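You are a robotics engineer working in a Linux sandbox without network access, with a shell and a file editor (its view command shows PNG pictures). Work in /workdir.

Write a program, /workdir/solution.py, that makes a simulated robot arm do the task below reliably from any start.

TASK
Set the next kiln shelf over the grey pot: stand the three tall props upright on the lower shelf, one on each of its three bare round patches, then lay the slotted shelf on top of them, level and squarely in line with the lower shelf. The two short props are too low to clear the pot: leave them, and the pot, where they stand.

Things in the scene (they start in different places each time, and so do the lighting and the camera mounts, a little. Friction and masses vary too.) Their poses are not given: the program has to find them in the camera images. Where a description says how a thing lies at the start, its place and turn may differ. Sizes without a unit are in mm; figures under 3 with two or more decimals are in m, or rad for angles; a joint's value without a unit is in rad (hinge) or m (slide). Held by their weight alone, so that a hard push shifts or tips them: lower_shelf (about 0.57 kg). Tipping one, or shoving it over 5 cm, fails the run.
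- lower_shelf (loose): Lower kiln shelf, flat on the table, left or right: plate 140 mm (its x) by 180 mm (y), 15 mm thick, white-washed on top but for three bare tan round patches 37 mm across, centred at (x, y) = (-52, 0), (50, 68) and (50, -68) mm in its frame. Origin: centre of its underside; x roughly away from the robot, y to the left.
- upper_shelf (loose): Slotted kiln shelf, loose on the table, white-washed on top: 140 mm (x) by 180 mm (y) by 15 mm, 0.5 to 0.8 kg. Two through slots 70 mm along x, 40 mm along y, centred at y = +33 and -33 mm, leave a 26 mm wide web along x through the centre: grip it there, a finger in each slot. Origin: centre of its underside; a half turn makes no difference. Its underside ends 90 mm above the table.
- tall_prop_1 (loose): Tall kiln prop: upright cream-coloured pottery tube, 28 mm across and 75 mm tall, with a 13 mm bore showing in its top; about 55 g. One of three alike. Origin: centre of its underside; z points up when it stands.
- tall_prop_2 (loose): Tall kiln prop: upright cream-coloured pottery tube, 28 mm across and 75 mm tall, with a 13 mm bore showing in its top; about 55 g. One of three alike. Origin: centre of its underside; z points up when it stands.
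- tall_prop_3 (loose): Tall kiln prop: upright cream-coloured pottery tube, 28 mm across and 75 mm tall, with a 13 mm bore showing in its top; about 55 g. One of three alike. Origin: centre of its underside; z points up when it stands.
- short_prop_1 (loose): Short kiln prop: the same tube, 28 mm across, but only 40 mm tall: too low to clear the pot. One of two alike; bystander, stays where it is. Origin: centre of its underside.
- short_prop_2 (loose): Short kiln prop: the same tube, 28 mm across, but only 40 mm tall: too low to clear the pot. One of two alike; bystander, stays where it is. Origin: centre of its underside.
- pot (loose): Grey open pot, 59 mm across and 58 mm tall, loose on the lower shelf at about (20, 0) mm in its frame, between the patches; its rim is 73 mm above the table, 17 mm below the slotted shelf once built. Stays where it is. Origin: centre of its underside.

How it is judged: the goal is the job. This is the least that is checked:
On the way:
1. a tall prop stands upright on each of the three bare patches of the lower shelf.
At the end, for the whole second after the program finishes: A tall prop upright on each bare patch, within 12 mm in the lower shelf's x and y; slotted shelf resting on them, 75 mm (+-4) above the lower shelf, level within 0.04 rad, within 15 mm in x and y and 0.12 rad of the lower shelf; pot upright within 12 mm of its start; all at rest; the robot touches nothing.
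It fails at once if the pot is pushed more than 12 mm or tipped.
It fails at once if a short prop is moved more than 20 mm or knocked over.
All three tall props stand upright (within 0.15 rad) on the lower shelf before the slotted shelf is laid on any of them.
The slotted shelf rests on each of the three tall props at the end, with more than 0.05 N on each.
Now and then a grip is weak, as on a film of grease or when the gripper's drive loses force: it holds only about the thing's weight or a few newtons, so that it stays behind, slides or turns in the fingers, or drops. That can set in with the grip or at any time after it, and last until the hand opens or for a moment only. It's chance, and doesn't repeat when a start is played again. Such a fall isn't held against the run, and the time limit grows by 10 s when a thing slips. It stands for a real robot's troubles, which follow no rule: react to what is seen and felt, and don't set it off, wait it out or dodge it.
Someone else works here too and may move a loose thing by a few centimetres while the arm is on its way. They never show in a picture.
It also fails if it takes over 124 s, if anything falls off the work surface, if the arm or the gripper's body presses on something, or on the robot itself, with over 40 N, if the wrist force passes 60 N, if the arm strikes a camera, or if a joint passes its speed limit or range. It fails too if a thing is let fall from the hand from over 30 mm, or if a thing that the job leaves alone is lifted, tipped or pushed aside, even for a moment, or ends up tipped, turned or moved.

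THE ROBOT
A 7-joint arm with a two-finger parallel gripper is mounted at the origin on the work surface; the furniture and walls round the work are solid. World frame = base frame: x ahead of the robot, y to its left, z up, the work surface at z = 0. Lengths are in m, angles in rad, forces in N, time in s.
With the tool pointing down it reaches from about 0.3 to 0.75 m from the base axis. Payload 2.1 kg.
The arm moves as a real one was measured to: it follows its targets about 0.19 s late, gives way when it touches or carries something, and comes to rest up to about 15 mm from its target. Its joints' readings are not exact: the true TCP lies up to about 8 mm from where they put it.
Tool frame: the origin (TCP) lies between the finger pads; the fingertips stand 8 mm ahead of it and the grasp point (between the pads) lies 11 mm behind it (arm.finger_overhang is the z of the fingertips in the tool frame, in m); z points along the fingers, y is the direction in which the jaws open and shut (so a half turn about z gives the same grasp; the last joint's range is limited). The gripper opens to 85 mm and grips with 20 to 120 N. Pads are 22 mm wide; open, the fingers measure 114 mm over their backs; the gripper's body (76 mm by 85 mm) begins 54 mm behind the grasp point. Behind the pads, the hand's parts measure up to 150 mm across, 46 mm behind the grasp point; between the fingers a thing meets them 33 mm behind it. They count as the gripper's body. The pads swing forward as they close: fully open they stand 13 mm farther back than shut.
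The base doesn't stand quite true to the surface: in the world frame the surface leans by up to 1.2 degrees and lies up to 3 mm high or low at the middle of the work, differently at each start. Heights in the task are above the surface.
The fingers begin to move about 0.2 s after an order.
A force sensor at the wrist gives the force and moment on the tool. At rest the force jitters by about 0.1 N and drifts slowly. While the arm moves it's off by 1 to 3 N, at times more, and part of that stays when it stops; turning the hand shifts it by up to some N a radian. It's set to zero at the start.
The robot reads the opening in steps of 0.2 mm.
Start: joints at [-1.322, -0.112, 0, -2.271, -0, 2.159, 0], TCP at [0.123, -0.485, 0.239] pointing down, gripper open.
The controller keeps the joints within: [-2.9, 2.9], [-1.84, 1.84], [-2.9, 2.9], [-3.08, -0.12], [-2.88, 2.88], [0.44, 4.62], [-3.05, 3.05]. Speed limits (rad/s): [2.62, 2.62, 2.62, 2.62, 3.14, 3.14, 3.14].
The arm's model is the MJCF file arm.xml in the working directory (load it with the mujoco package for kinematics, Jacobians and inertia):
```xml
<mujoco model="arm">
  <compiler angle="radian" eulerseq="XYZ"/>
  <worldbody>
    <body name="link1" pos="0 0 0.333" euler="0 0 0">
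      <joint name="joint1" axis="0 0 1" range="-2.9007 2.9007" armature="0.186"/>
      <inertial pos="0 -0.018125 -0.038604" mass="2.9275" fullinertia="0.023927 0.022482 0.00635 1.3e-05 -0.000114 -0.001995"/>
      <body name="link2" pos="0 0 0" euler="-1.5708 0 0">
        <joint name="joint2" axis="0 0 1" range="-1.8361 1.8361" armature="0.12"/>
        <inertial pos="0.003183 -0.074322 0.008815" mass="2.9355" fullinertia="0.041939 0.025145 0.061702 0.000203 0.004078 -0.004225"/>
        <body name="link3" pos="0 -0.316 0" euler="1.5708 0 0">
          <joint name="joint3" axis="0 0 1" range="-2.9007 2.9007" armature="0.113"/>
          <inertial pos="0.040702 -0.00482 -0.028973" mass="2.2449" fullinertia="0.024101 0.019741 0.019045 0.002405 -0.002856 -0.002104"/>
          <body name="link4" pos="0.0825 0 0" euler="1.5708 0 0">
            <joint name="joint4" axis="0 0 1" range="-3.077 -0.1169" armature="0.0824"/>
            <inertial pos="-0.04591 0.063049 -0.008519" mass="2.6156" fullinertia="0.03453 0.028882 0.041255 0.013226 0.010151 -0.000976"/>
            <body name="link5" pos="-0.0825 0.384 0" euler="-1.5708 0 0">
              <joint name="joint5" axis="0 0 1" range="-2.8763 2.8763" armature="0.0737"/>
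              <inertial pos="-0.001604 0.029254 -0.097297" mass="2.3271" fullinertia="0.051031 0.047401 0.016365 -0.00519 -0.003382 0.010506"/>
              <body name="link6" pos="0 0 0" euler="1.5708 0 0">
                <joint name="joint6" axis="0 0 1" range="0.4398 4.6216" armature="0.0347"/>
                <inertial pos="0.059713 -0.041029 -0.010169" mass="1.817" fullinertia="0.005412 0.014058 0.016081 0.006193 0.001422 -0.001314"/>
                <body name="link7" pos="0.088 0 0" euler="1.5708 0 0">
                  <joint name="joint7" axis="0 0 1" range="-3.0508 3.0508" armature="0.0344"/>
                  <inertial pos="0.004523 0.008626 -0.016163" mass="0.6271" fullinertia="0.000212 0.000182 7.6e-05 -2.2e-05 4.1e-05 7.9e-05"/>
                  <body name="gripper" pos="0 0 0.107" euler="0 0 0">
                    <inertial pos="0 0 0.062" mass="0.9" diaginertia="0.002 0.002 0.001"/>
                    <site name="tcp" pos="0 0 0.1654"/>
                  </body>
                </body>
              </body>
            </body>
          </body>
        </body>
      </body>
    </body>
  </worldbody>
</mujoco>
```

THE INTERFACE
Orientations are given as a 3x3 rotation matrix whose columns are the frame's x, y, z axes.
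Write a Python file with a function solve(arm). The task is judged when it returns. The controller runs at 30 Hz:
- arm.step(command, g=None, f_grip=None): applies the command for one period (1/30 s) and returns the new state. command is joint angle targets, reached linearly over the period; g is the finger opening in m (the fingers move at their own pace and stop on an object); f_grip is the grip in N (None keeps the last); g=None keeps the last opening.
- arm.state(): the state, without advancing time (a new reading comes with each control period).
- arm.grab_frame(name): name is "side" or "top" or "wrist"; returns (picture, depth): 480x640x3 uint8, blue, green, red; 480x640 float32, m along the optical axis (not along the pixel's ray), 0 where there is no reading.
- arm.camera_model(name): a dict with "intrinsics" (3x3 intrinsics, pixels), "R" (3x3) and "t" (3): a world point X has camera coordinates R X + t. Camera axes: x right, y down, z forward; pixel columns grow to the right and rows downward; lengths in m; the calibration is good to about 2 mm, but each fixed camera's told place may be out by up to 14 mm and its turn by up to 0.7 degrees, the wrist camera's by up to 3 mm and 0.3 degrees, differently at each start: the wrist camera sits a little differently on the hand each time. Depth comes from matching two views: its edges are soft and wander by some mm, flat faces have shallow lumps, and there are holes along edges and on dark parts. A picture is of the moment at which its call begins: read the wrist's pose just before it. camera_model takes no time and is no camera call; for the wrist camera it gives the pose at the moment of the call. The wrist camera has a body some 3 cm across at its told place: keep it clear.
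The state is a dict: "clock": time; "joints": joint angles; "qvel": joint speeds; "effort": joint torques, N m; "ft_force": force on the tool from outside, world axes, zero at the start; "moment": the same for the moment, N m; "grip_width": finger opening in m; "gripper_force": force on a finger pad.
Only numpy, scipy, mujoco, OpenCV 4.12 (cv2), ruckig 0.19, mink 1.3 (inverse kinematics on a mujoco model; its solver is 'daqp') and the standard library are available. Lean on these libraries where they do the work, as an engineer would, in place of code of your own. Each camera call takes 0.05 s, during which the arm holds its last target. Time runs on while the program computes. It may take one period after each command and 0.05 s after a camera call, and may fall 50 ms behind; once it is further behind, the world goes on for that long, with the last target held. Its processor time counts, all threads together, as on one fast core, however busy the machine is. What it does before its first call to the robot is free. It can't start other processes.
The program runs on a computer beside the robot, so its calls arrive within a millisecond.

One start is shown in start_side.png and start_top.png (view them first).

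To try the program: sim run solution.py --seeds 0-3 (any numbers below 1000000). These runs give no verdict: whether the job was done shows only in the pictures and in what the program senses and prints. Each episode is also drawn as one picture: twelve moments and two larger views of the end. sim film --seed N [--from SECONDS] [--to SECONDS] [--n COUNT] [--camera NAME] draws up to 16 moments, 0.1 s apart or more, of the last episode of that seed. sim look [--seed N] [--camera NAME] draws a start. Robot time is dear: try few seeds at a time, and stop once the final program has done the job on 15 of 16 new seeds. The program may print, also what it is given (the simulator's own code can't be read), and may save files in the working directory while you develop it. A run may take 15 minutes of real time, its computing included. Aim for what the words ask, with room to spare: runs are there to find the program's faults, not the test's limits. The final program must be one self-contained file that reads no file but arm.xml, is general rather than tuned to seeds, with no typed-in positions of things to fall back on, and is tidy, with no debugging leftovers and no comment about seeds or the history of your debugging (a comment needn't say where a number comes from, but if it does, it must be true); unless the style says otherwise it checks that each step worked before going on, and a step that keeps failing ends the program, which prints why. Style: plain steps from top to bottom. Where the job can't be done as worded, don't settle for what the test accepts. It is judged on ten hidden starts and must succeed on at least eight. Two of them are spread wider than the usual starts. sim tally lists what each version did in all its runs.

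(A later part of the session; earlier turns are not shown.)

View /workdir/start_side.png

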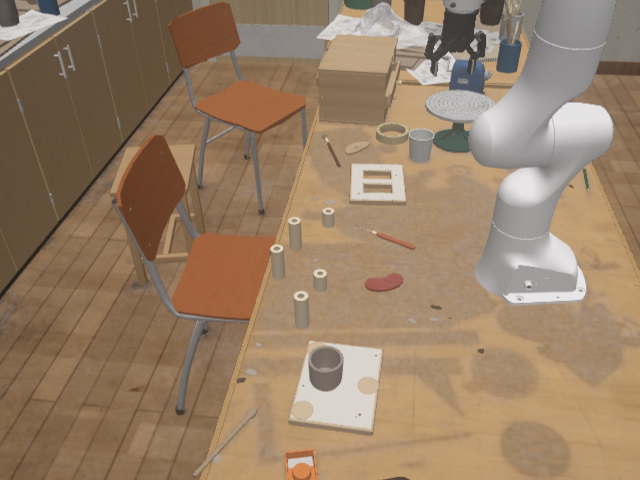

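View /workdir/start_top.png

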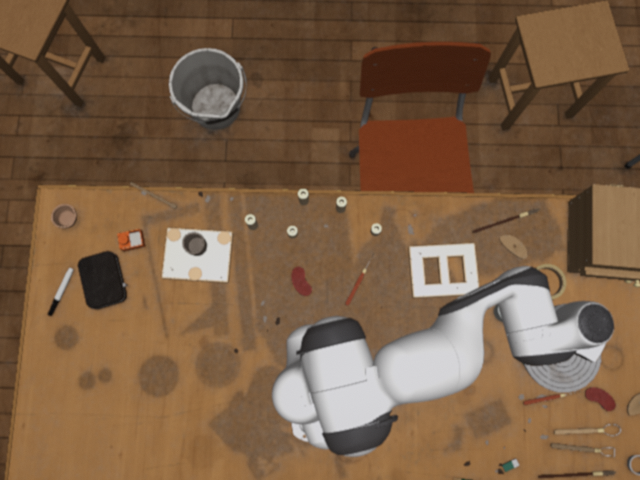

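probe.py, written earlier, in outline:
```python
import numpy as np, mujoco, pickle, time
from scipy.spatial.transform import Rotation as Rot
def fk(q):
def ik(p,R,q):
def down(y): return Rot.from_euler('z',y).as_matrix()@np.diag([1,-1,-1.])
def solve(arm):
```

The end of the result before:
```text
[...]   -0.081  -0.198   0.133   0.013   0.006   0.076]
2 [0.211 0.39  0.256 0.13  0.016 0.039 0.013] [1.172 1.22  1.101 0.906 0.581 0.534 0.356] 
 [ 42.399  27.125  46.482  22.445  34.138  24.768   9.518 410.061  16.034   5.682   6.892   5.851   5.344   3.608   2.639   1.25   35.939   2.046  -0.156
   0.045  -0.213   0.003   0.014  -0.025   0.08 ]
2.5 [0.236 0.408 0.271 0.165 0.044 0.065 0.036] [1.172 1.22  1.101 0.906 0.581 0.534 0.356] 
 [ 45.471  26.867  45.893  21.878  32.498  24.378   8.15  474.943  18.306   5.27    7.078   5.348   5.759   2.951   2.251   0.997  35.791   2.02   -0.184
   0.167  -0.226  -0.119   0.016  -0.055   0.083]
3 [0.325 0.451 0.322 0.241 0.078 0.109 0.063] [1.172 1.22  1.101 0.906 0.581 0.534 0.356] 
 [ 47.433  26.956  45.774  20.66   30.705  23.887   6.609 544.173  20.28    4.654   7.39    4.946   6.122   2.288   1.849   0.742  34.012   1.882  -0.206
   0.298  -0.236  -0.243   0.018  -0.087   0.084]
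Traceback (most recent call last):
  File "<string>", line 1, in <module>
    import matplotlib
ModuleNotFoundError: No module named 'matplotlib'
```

```bash
cd /workdir; cat > id2.py <<'E'
import pickle,glob,numpy as np,mujoco
from probe import *
np.set_printoptions(precision=3,suppress=True,linewidth=160)
Kq=np.array([40,30,50,25,35,25,10.]);Dq=np.array([4,6,5,5,3,2,1.])
for f in glob.glob('d/id*.pk'):
    out,log=pickle.load(open(f,'rb'))
    C=np.array([c for c,s in log]);Q=np.array([s['joints'] for c,s in log]);V=np.array([s['qvel'] for c,s in log]);A=np.gradient(V,axis=0)*30
    T=[];T2=[]
    for k in range(len(log)):
        D.qpos[:]=Q[k];D.qvel[:]=V[k];D.qacc[:]=A[k];mujoco.mj_inverse(M,D);T.append(log[k][1]['effort']-D.qfrc_inverse)
        J=np.zeros((6,7));mujoco.mj_jacBody(M,D,J[:3],J[3:],M.body('gripper').id)
        K=np.diag(Kq)+J.T@np.diag([400]*3+[15]*3)@J;B=np.diag(Dq)+J.T@np.diag([37]*3+[2]*3)@J
        T2.append(K@(C[max(k-2,0)]-Q[k])-B@V[k]-(D.qfrc_inverse-D.qfrc_bias))
    print(f)
    for j in range(7):
      for t in (np.array(T),np.array(T2)):
        m=abs(V[:,j])>.01;X=np.c_[np.sign(V[m,j]),V[m,j],np.ones(m.sum())];x=np.linalg.lstsq(X,t[m,j],rcond=None)[0]
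        print(j,x,'res %.2f'%(X@x-t[m,j]).std(),'stuck',np.percentile(t[~m,j],[1,99]),end=' | ')
      print()
    F=np.array([s['ft_force'] for c,s in log]);print(F[170:290:4,2])
E
python3 id2.py
```

```text
d/id140.pk
0 [ 0.713 -0.02   0.121] res 0.18 stuck [-0.524  0.93 ] | 0 [0.694 1.096 0.185] res 0.12 stuck [-0.533  0.92 ] | 
1 [ 0.829  0.736 -1.278] res 0.10 stuck [-2.21  -0.035] | 1 [ 0.941  1.262 -0.9  ] res 0.17 stuck [-1.837  0.129] | 
2 [0.612 0.906 0.009] res 0.18 stuck [-1.018  0.938] | 2 [0.513 2.006 0.073] res 0.18 stuck [-0.63   0.812] | 
3 [0.883 0.196 0.892] res 0.08 stuck [-0.062  1.858] | 3 [0.885 0.595 0.947] res 0.12 stuck [0.054 1.936] | 
4 [0.876 0.131 0.057] res 0.01 stuck [-0.823  0.943] | 4 [0.883 0.71  0.05 ] res 0.01 stuck [-0.832  0.943] | 
5 [ 0.619 -0.084  0.047] res 0.02 stuck [-0.6    0.665] | 5 [0.594 0.671 0.083] res 0.04 stuck [-0.559  0.729] | 
6 [ 0.401  0.022 -0.004] res 0.02 stuck [-0.406  0.402] | 6 [ 0.39   0.288 -0.073] res 0.02 stuck [-0.479  0.323] | 
[-0.272  0.111  0.151  0.76   0.451  0.456 -0.543 -0.797 -0.38  -0.616 -1.199 -0.829  0.116 -0.139 -0.146 -0.008 -0.08  -0.794  0.503  0.182 -0.793 -0.011
  0.698 -0.549  0.137 -0.179  0.044  0.113 -0.063  0.178]
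d/id302.pk
0 [0.686 0.508 0.197] res 0.07 stuck [-0.52   0.924] | 0 [0.692 1.067 0.196] res 0.12 stuck [-0.541  0.924] | 
1 [ 0.937  0.574 -0.444] res 0.13 stuck [-1.475  0.553] | 1 [ 0.941  1.281 -0.907] res 0.16 stuck [-1.854  0.123] | 
2 [0.712 0.06  0.119] res 0.14 stuck [-0.641  1.029] | 2 [0.534 1.762 0.064] res 0.18 stuck [-0.606  0.803] | 
3 [0.866 0.272 1.092] res 0.06 stuck [0.151 1.967] | 3 [0.858 0.702 0.945] res 0.12 stuck [0.059 1.947] | 
4 [0.881 0.067 0.067] res 0.01 stuck [-0.827  0.958] | 4 [0.884 0.628 0.047] res 0.01 stuck [-0.852  0.939] | 
5 [ 0.615 -0.063  0.101] res 0.03 stuck [-0.537  0.767] | 5 [0.596 0.674 0.075] res 0.03 stuck [-0.552  0.762] | 
6 [ 0.399  0.021 -0.006] res 0.02 stuck [-0.407  0.401] | 6 [ 0.394  0.282 -0.076] res 0.02 stuck [-0.483  0.324] | 
[-0.138  0.111 -0.039  0.551  0.571  0.767  0.732 -2.055  0.228 -0.216 -0.751  0.173  0.171 -0.015  0.081 -0.159  0.159 -0.406 -0.093 -0.811 -1.24  -0.403
 -0.099  0.389  1.398  0.462  0.319 -0.041  0.098  0.076]
d/id492.pk
0 [ 0.718  0.359 -0.2  ] res 0.07 stuck [-0.935  0.574] | 0 [0.709 1.065 0.187] res 0.12 stuck [-0.565  0.927] | 
1 [ 0.812  0.718 -0.804] res 0.15 stuck [-1.753  0.404] | 1 [ 0.905  1.273 -0.893] res 0.17 stuck [-1.801  0.105] | 
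2 [ 0.678  0.488 -0.374] res 0.11 stuck [-1.142  0.416] | 2 [0.546 1.824 0.065] res 0.18 stuck [-0.629  0.803] | 
3 [0.862 0.656 0.991] res 0.08 stuck [0.081 1.905] | 3 [0.859 0.713 0.949] res 0.12 stuck [0.09  1.948] | 
4 [0.882 0.065 0.054] res 0.01 stuck [-0.832  0.947] | 4 [0.882 0.675 0.05 ] res 0.01 stuck [-0.839  0.941] | 
5 [ 0.614 -0.104  0.078] res 0.03 stuck [-0.561  0.715] | 5 [0.603 0.658 0.085] res 0.04 stuck [-0.555  0.761] | 
6 [ 0.399  0.02  -0.007] res 0.02 stuck [-0.406  0.403] | 6 [ 0.391  0.291 -0.072] res 0.02 stuck [-0.478  0.319] | 
[-0.073 -0.194 -0.142  0.322  0.42  -0.091  1.232 -0.354 -1.228 -0.593 -0.521 -0.21   0.039  0.206 -0.221  0.091 -0.092 -0.221 -0.091 -0.718 -0.969 -0.663
  0.973  0.903  0.742  0.339  0.379 -0.333 -0.036 -0.038]
```

```bash
cd /workdir; cat > tune.py <<'E'
import numpy as np,mujoco,itertools
from probe import *
np.set_printoptions(precision=2,suppress=True,linewidth=160)
Kq=np.array([40,30,50,25,35,25,10.]);Dq=np.array([4,6,5,5,3,2,1.]);Fc=np.array([.7,.92,.6,.87,.88,.6,.39]);b0=np.array([.19,-.9,.07,.95,.05,.08,-.07]);vis=np.array([1,1.2,1.5,.7,.7,.65,.3])
def KB(m,d):
    J=np.zeros((6,7));mujoco.mj_jacBody(m,d,J[:3],J[3:],m.body('gripper').id)
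    return np.diag(Kq)+J.T@np.diag([400]*3+[15]*3)@J,np.diag(Dq+vis)+J.T@np.diag([37]*3+[2]*3)@J
class P:
    def __init__(s,q,sc):
        s.m=mujoco.MjModel.from_xml_path('arm.xml');s.m.opt.timestep=1/600;s.m.dof_frictionloss[:]=Fc*sc;s.m.opt.noslip_iterations=5;s.m.dof_solimp[:,:2]=.9999;s.d=mujoco.MjData(s.m);s.d.qpos[:]=q;s.c=[q]*4;mujoco.mj_forward(s.m,s.d)
    def step(s,c):
        s.c.append(c);K,B=KB(s.m,s.d)
        for i in range(20):
            c=s.c[-4]+(s.c[-3]-s.c[-4])*(i+1)/20
            s.d.qfrc_applied[:]=s.d.qfrc_bias+K@(c-s.d.qpos)-B@s.d.qvel-b0;mujoco.mj_step(s.m,s.d)
        return s.d.qpos.copy()
q=np.array([-1.322,-0.112,0,-2.271,0,2.159,0]);T=[q];ends=[]
for p,y,t in [((.42,-.25,.34),-.3,1.4),((.45,.1,.15),.5,1.4),((.452,.103,.05),.5,1),((.45,.1,.05),.5,.3),((.45,.1,.17),.5,1),((.35,.3,.17),-.5,1.5),((.35,.3,.07),-.5,1)]:
    q1=ik(np.array(p),down(y),q);n=int(t*30)
    for k in range(1,n+31):
        u=min(1,k/n);T.append(q+(q1-q)*(10*u**3-15*u**4+6*u**5))
    ends.append(len(T)-31);q=q1
def run(KP,KI,E0,FF,sc):
    p=P(T[0],sc);q=T[0];ref=[q]*5;I=b0*0;E=[]
    for r in T[1:]:
        e=ref[-4]-q;ref.append(r);v=(ref[-1]-ref[-3])*15;a=(ref[-1]-2*ref[-2]+ref[-3])*900
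        fk(ref[-2]);K,B=KB(M,D);mujoco.mj_forward(M,D);Ma=np.zeros(7);mujoco.mj_mulM(M,D,Ma,a)
        I=I+KI/30*K@e
        q=p.step(ref[-2]+KP*e+np.linalg.solve(K,B@v+Ma+I+FF*Fc*np.tanh(v/.004+e/E0)));E.append(np.linalg.norm(fk(q)[0]-fk(ref[-4])[0])*1e3)
    E=np.array(E);en=np.array(ends[1:]);return np.array([E[50:].max(),E[en+3].max(),E[en+9].max(),E[en+16].max(),E[en+28].max()])
for c in itertools.product([.5,1],[1,3],[.002,.005],[.9]):print(c,run(*c,1),run(*c,.8),run(*c,1.2))
E
python3 tune.py
```

```bash
cd /workdir; python3 -c "
import pickle,glob,cv2,numpy as np
R=[np.hstack([o[3] for o in pickle.load(open(f,'rb'))[0][:3]]) for f in sorted(glob.glob('d/id*.pk'))]
cv2.imwrite('pics/a.png',np.vstack(R))"
```

View /workdir/pics/a.png

```text
(0.5, 1, 0.002, 0.9) [1.49 1.23 0.94 0.89 0.88] [1.59 0.46 0.59 0.59 0.5 ] [3.13 2.22 1.51 1.32 1.28]
(0.5, 1, 0.005, 0.9) [1.9  1.2  1.2  1.2  1.07] [1.65 0.47 0.47 0.47 0.47] [3.55 2.2  1.98 1.85 1.57]
(0.5, 3, 0.002, 0.9) [2.58 1.93 0.83 0.65 0.65] [1.29 0.63 0.63 0.47 0.39] [5.15 2.63 1.48 1.07 0.84]
(0.5, 3, 0.005, 0.9) [2.8  1.88 1.36 1.07 0.88] [1.45 0.34 0.34 0.34 0.34] [5.29 2.51 2.11 1.34 1.28]
(1, 1, 0.002, 0.9) [1.21 1.14 0.5  0.5  0.5 ] [1.77 0.6  0.74 0.74 0.64] [2.87 2.12 0.97 0.78 0.77]
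(1, 1, 0.005, 0.9) [1.86 1.2  1.01 0.95 0.94] [1.57 0.54 0.54 0.54 0.54] [3.13 2.11 1.46 1.49 1.53]
(1, 3, 0.002, 0.9) [2.61 0.97 0.42 0.42 0.42] [3.38 1.22 0.64 0.56 0.49] [4.07 1.81 0.85 0.88 0.88]
(1, 3, 0.005, 0.9) [3.69 1.4  0.99 0.75 0.73] [1.6  1.36 0.63 0.4  0.4 ] [4.01 2.25 0.97 0.82 0.68]
```

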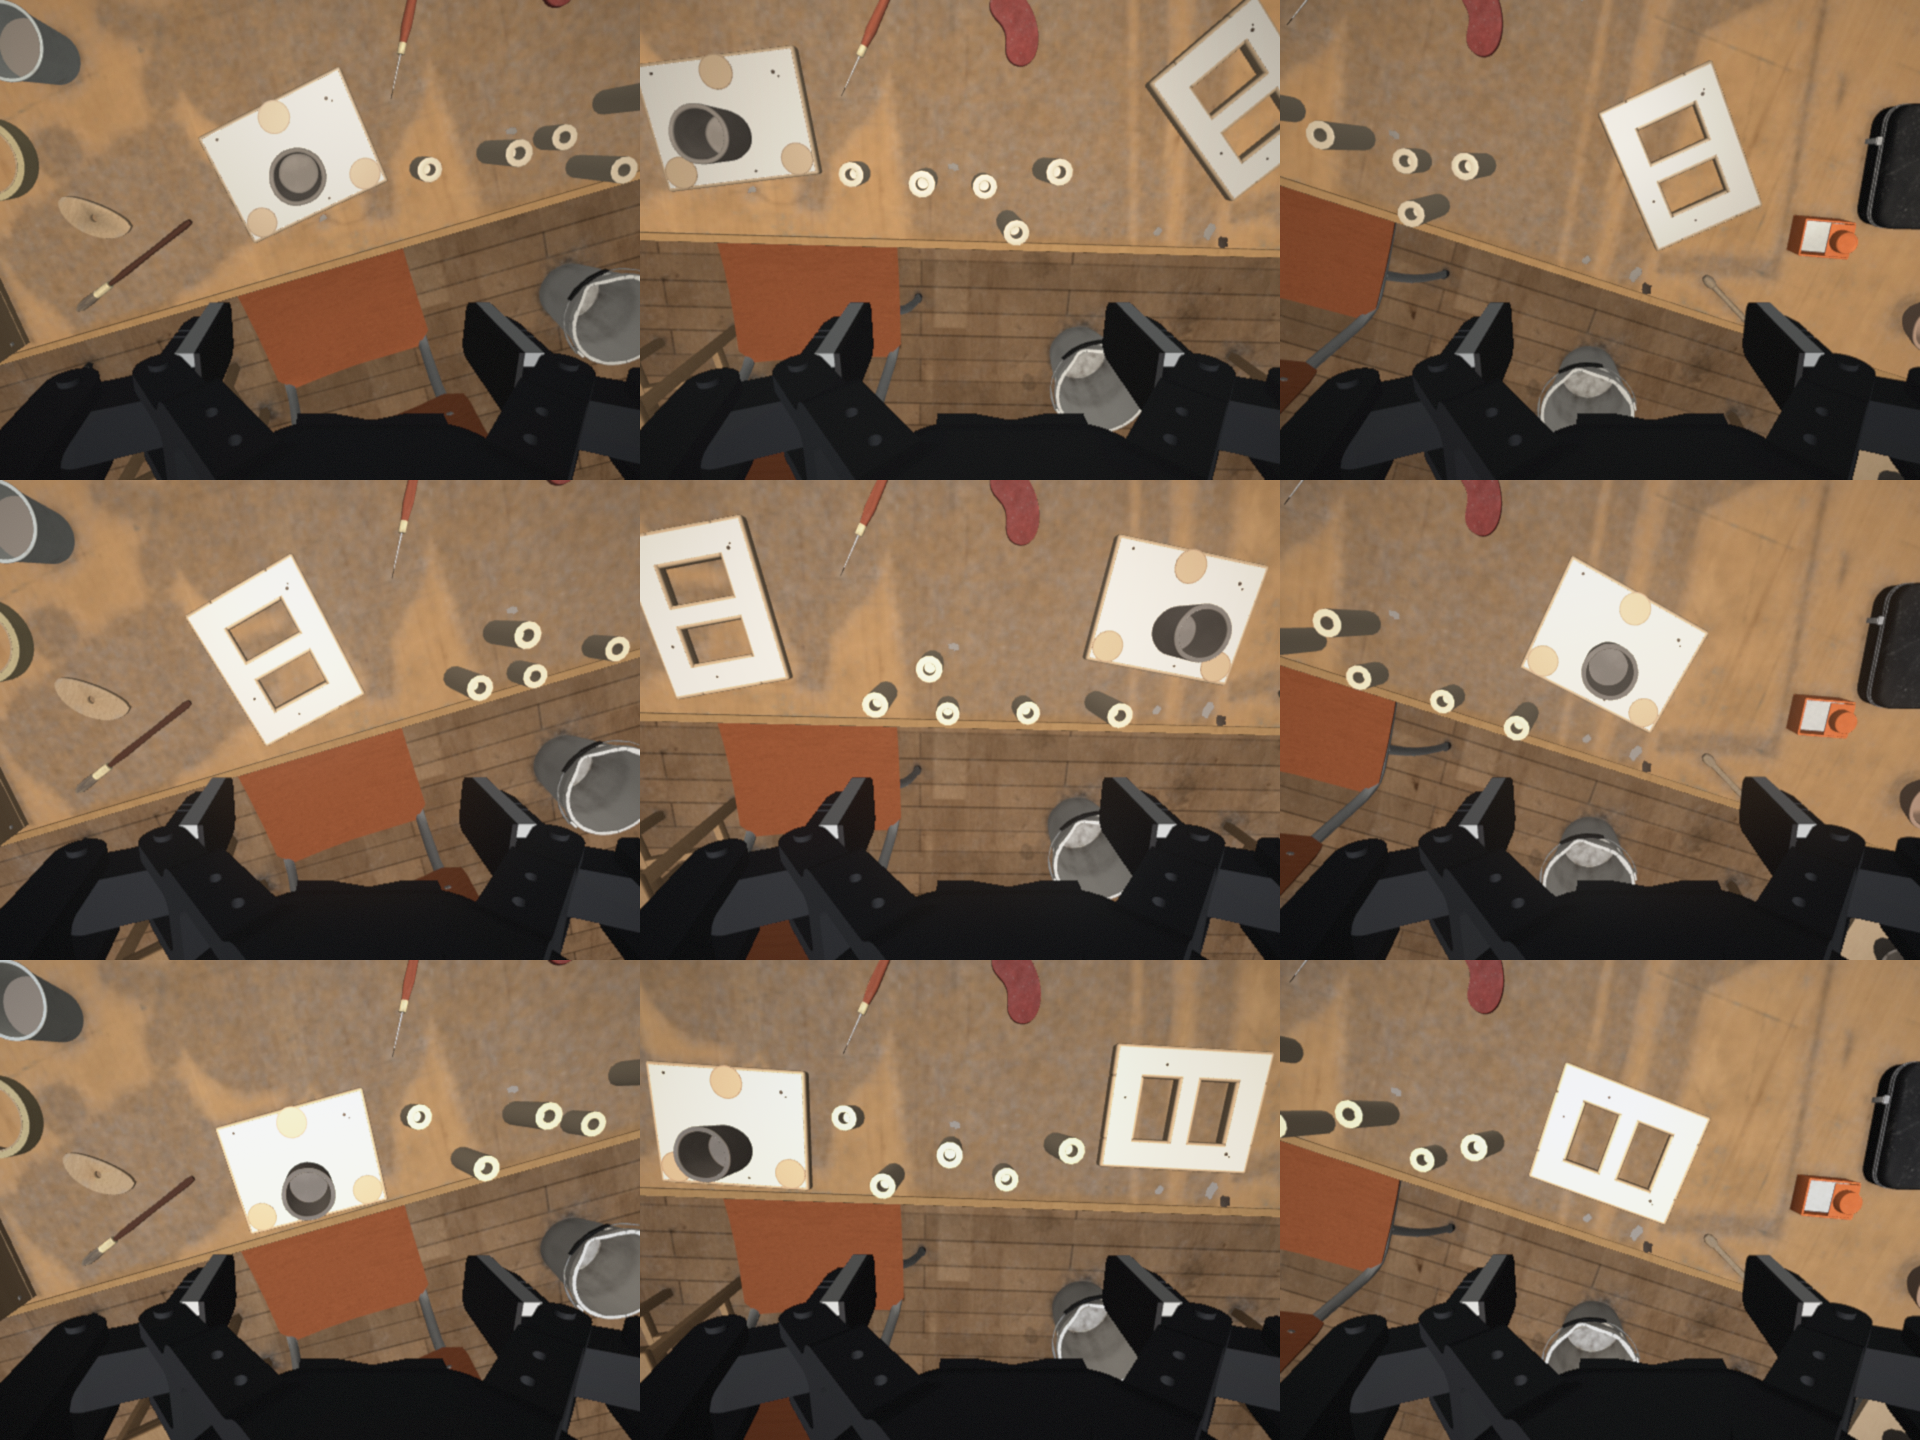

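```bash
cd /workdir; cat > g.py <<'E'
import pickle,glob,cv2,numpy as np
from probe import *
np.set_printoptions(precision=2,suppress=True,linewidth=160)
def pts(m,d):
    K=m['intrinsics'];u,v=np.meshgrid(np.arange(640),np.arange(480))
    return (np.dstack([(u-K[0,2])/K[0,0]*d,(v-K[1,2])/K[1,1]*d,d])-m['t'])@m['R']
o=pickle.load(open('d/probe893.pk','rb'))
F=[o[11],o[14],o[3]]+[x for f in glob.glob('d/id*.pk') for x in pickle.load(open(f,'rb'))[0]]
ims=[]
for k,(n,s,m,i,d) in enumerate(F):
    d=cv2.medianBlur(d,5);P=pts(m,d);p,R=fk(s['joints']);T=(P-p)@R
    g=cv2.morphologyEx(d,cv2.MORPH_GRADIENT,np.ones((3,3)))
    t=T[(d>0)&(T[...,2]<.03)&(g<.004)]*1e3
    if k in(0,1,3,7):
        im=np.zeros((480,960,3),'u1')
        for z in range(-90,30,10):im[(z+90)*4]=(90,0,0) if z else (0,0,200)
        im[:,::40]=(90,0,0);im[:,320]=im[:,800]=(0,0,200)
        r=np.clip((t[:,2]+90)*4,0,479).astype(int);im[r,np.clip(t[:,1]*4+320,0,639).astype(int)]=255;im[r,np.clip(t[:,0]*4+800,0,959).astype(int)]=255;ims.append(im)
    A=np.dstack([P[...,:2],np.ones_like(d)]);c=np.zeros(3)
    for b in(.03,.012,.006,.003,.002):
        w=(abs(P[...,2]-A@c)<b)&(d>0);c=np.linalg.lstsq(A[w],P[w][:,2],rcond=None)[0]
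    h=P[...,2]-A@c;pl=abs(h-.015)<.003
    print(c*1e3,'%.2f'%(h[w].std()*1e3),'plate %.1f'%(np.median(h[pl])*1e3),np.median(i[w],0),np.median(i[pl],0),'z@',c@[.42,.25,1]*1e3)
cv2.imwrite('pics/a.png',np.vstack([np.hstack(ims[:2]),np.hstack(ims[2:])]))
E
python3 g.py; python3 -c "
import mink,inspect;print(inspect.signature(mink.solve_ik));print(inspect.signature(mink.FrameTask));print(inspect.signature(mink.ConfigurationLimit))"
```

View /workdir/pics/a.png

```text
[-21.7  -20.34   1.8 ] 0.36 plate 15.9 [ 80. 110. 138.] [155. 171. 184.] z@ -12.403391522208079
[-21.33 -20.3    1.68] 0.35 plate 15.9 [ 85. 117. 147.] [165. 182. 196.] z@ -12.352901231819622
[-23.42 -22.78   1.6 ] 0.42 plate 15.9 [ 84. 116. 147.] [167. 184. 198.] z@ -13.931052836964563
[ 12.78 -20.32 -10.82] 0.48 plate 15.8 [ 90. 121. 152.] [210. 222. 228.] z@ -10.527930775284911
[ 25.81 -20.25 -10.2 ] 0.50 plate 15.7 [ 97. 131. 164.] [181. 194. 203.] z@ -4.424658995906218
[ 38.56 -14.15 -10.38] 0.45 plate 15.5 [ 90. 126. 159.] [203. 218. 223.] z@ 2.278170741888923
[ 34.67 -10.98 -10.5 ] 0.42 plate 15.5 [ 88. 121. 152.] [192. 206. 214.] z@ 1.3170066533600144
[-18.67 -27.63   0.07] 0.48 plate 15.6 [ 96. 126. 156.] [233. 242. 244.] z@ -14.676743471810186
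[ -5.76 -27.67   0.52] 0.50 plate 15.7 [ 98. 130. 161.] [219. 229. 236.] z@ -8.815648302851722
[  6.64 -21.31   0.23] 0.46 plate 15.8 [ 94. 129. 164.] [228. 238. 241.] z@ -2.3078950470500947
[  3.47 -18.58   0.93] 0.42 plate 15.8 [ 90. 123. 154.] [218. 228. 233.] z@ -2.258392350546314
[-7.95 -5.27 -5.77] 0.48 plate 15.9 [ 98. 126. 154.] [242. 246. 245.] z@ -10.42697020024953
[ 4.41 -5.67 -5.49] 0.50 plate 15.7 [ 94. 122. 150.] [221. 232. 236.] z@ -5.054463493738448
[16.45 -0.25 -5.9 ] 0.46 plate 15.6 [ 97. 131. 163.] [240. 243. 242.] z@ 0.9435413645301769
[13.17  3.32 -5.47] 0.44 plate 15.6 [ 89. 120. 148.] [232. 234. 233.] z@ 0.8933823032389989
(configuration: mink.configuration.Configuration, tasks: Sequence[mink.tasks.task.BaseTask], dt: float, solver: str, damping: float = 1e-12, safety_break: bool = False, limits: Optional[Sequence[mink.limits.limit.Limit]] = None, constraints: Optional[Sequence[mink.tasks.task.Task]] = None, **kwargs) -> numpy.ndarray
(frame_name: 'str | int', frame_type: 'str', position_cost: 'npt.ArrayLike', orientation_cost: 'npt.ArrayLike', gain: 'float' = 1.0, lm_damping: 'float' = 0.0)
(model: mujoco._structs.MjModel, gain: float = 0.95, min_distance_from_limits: float = 0.0)
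```

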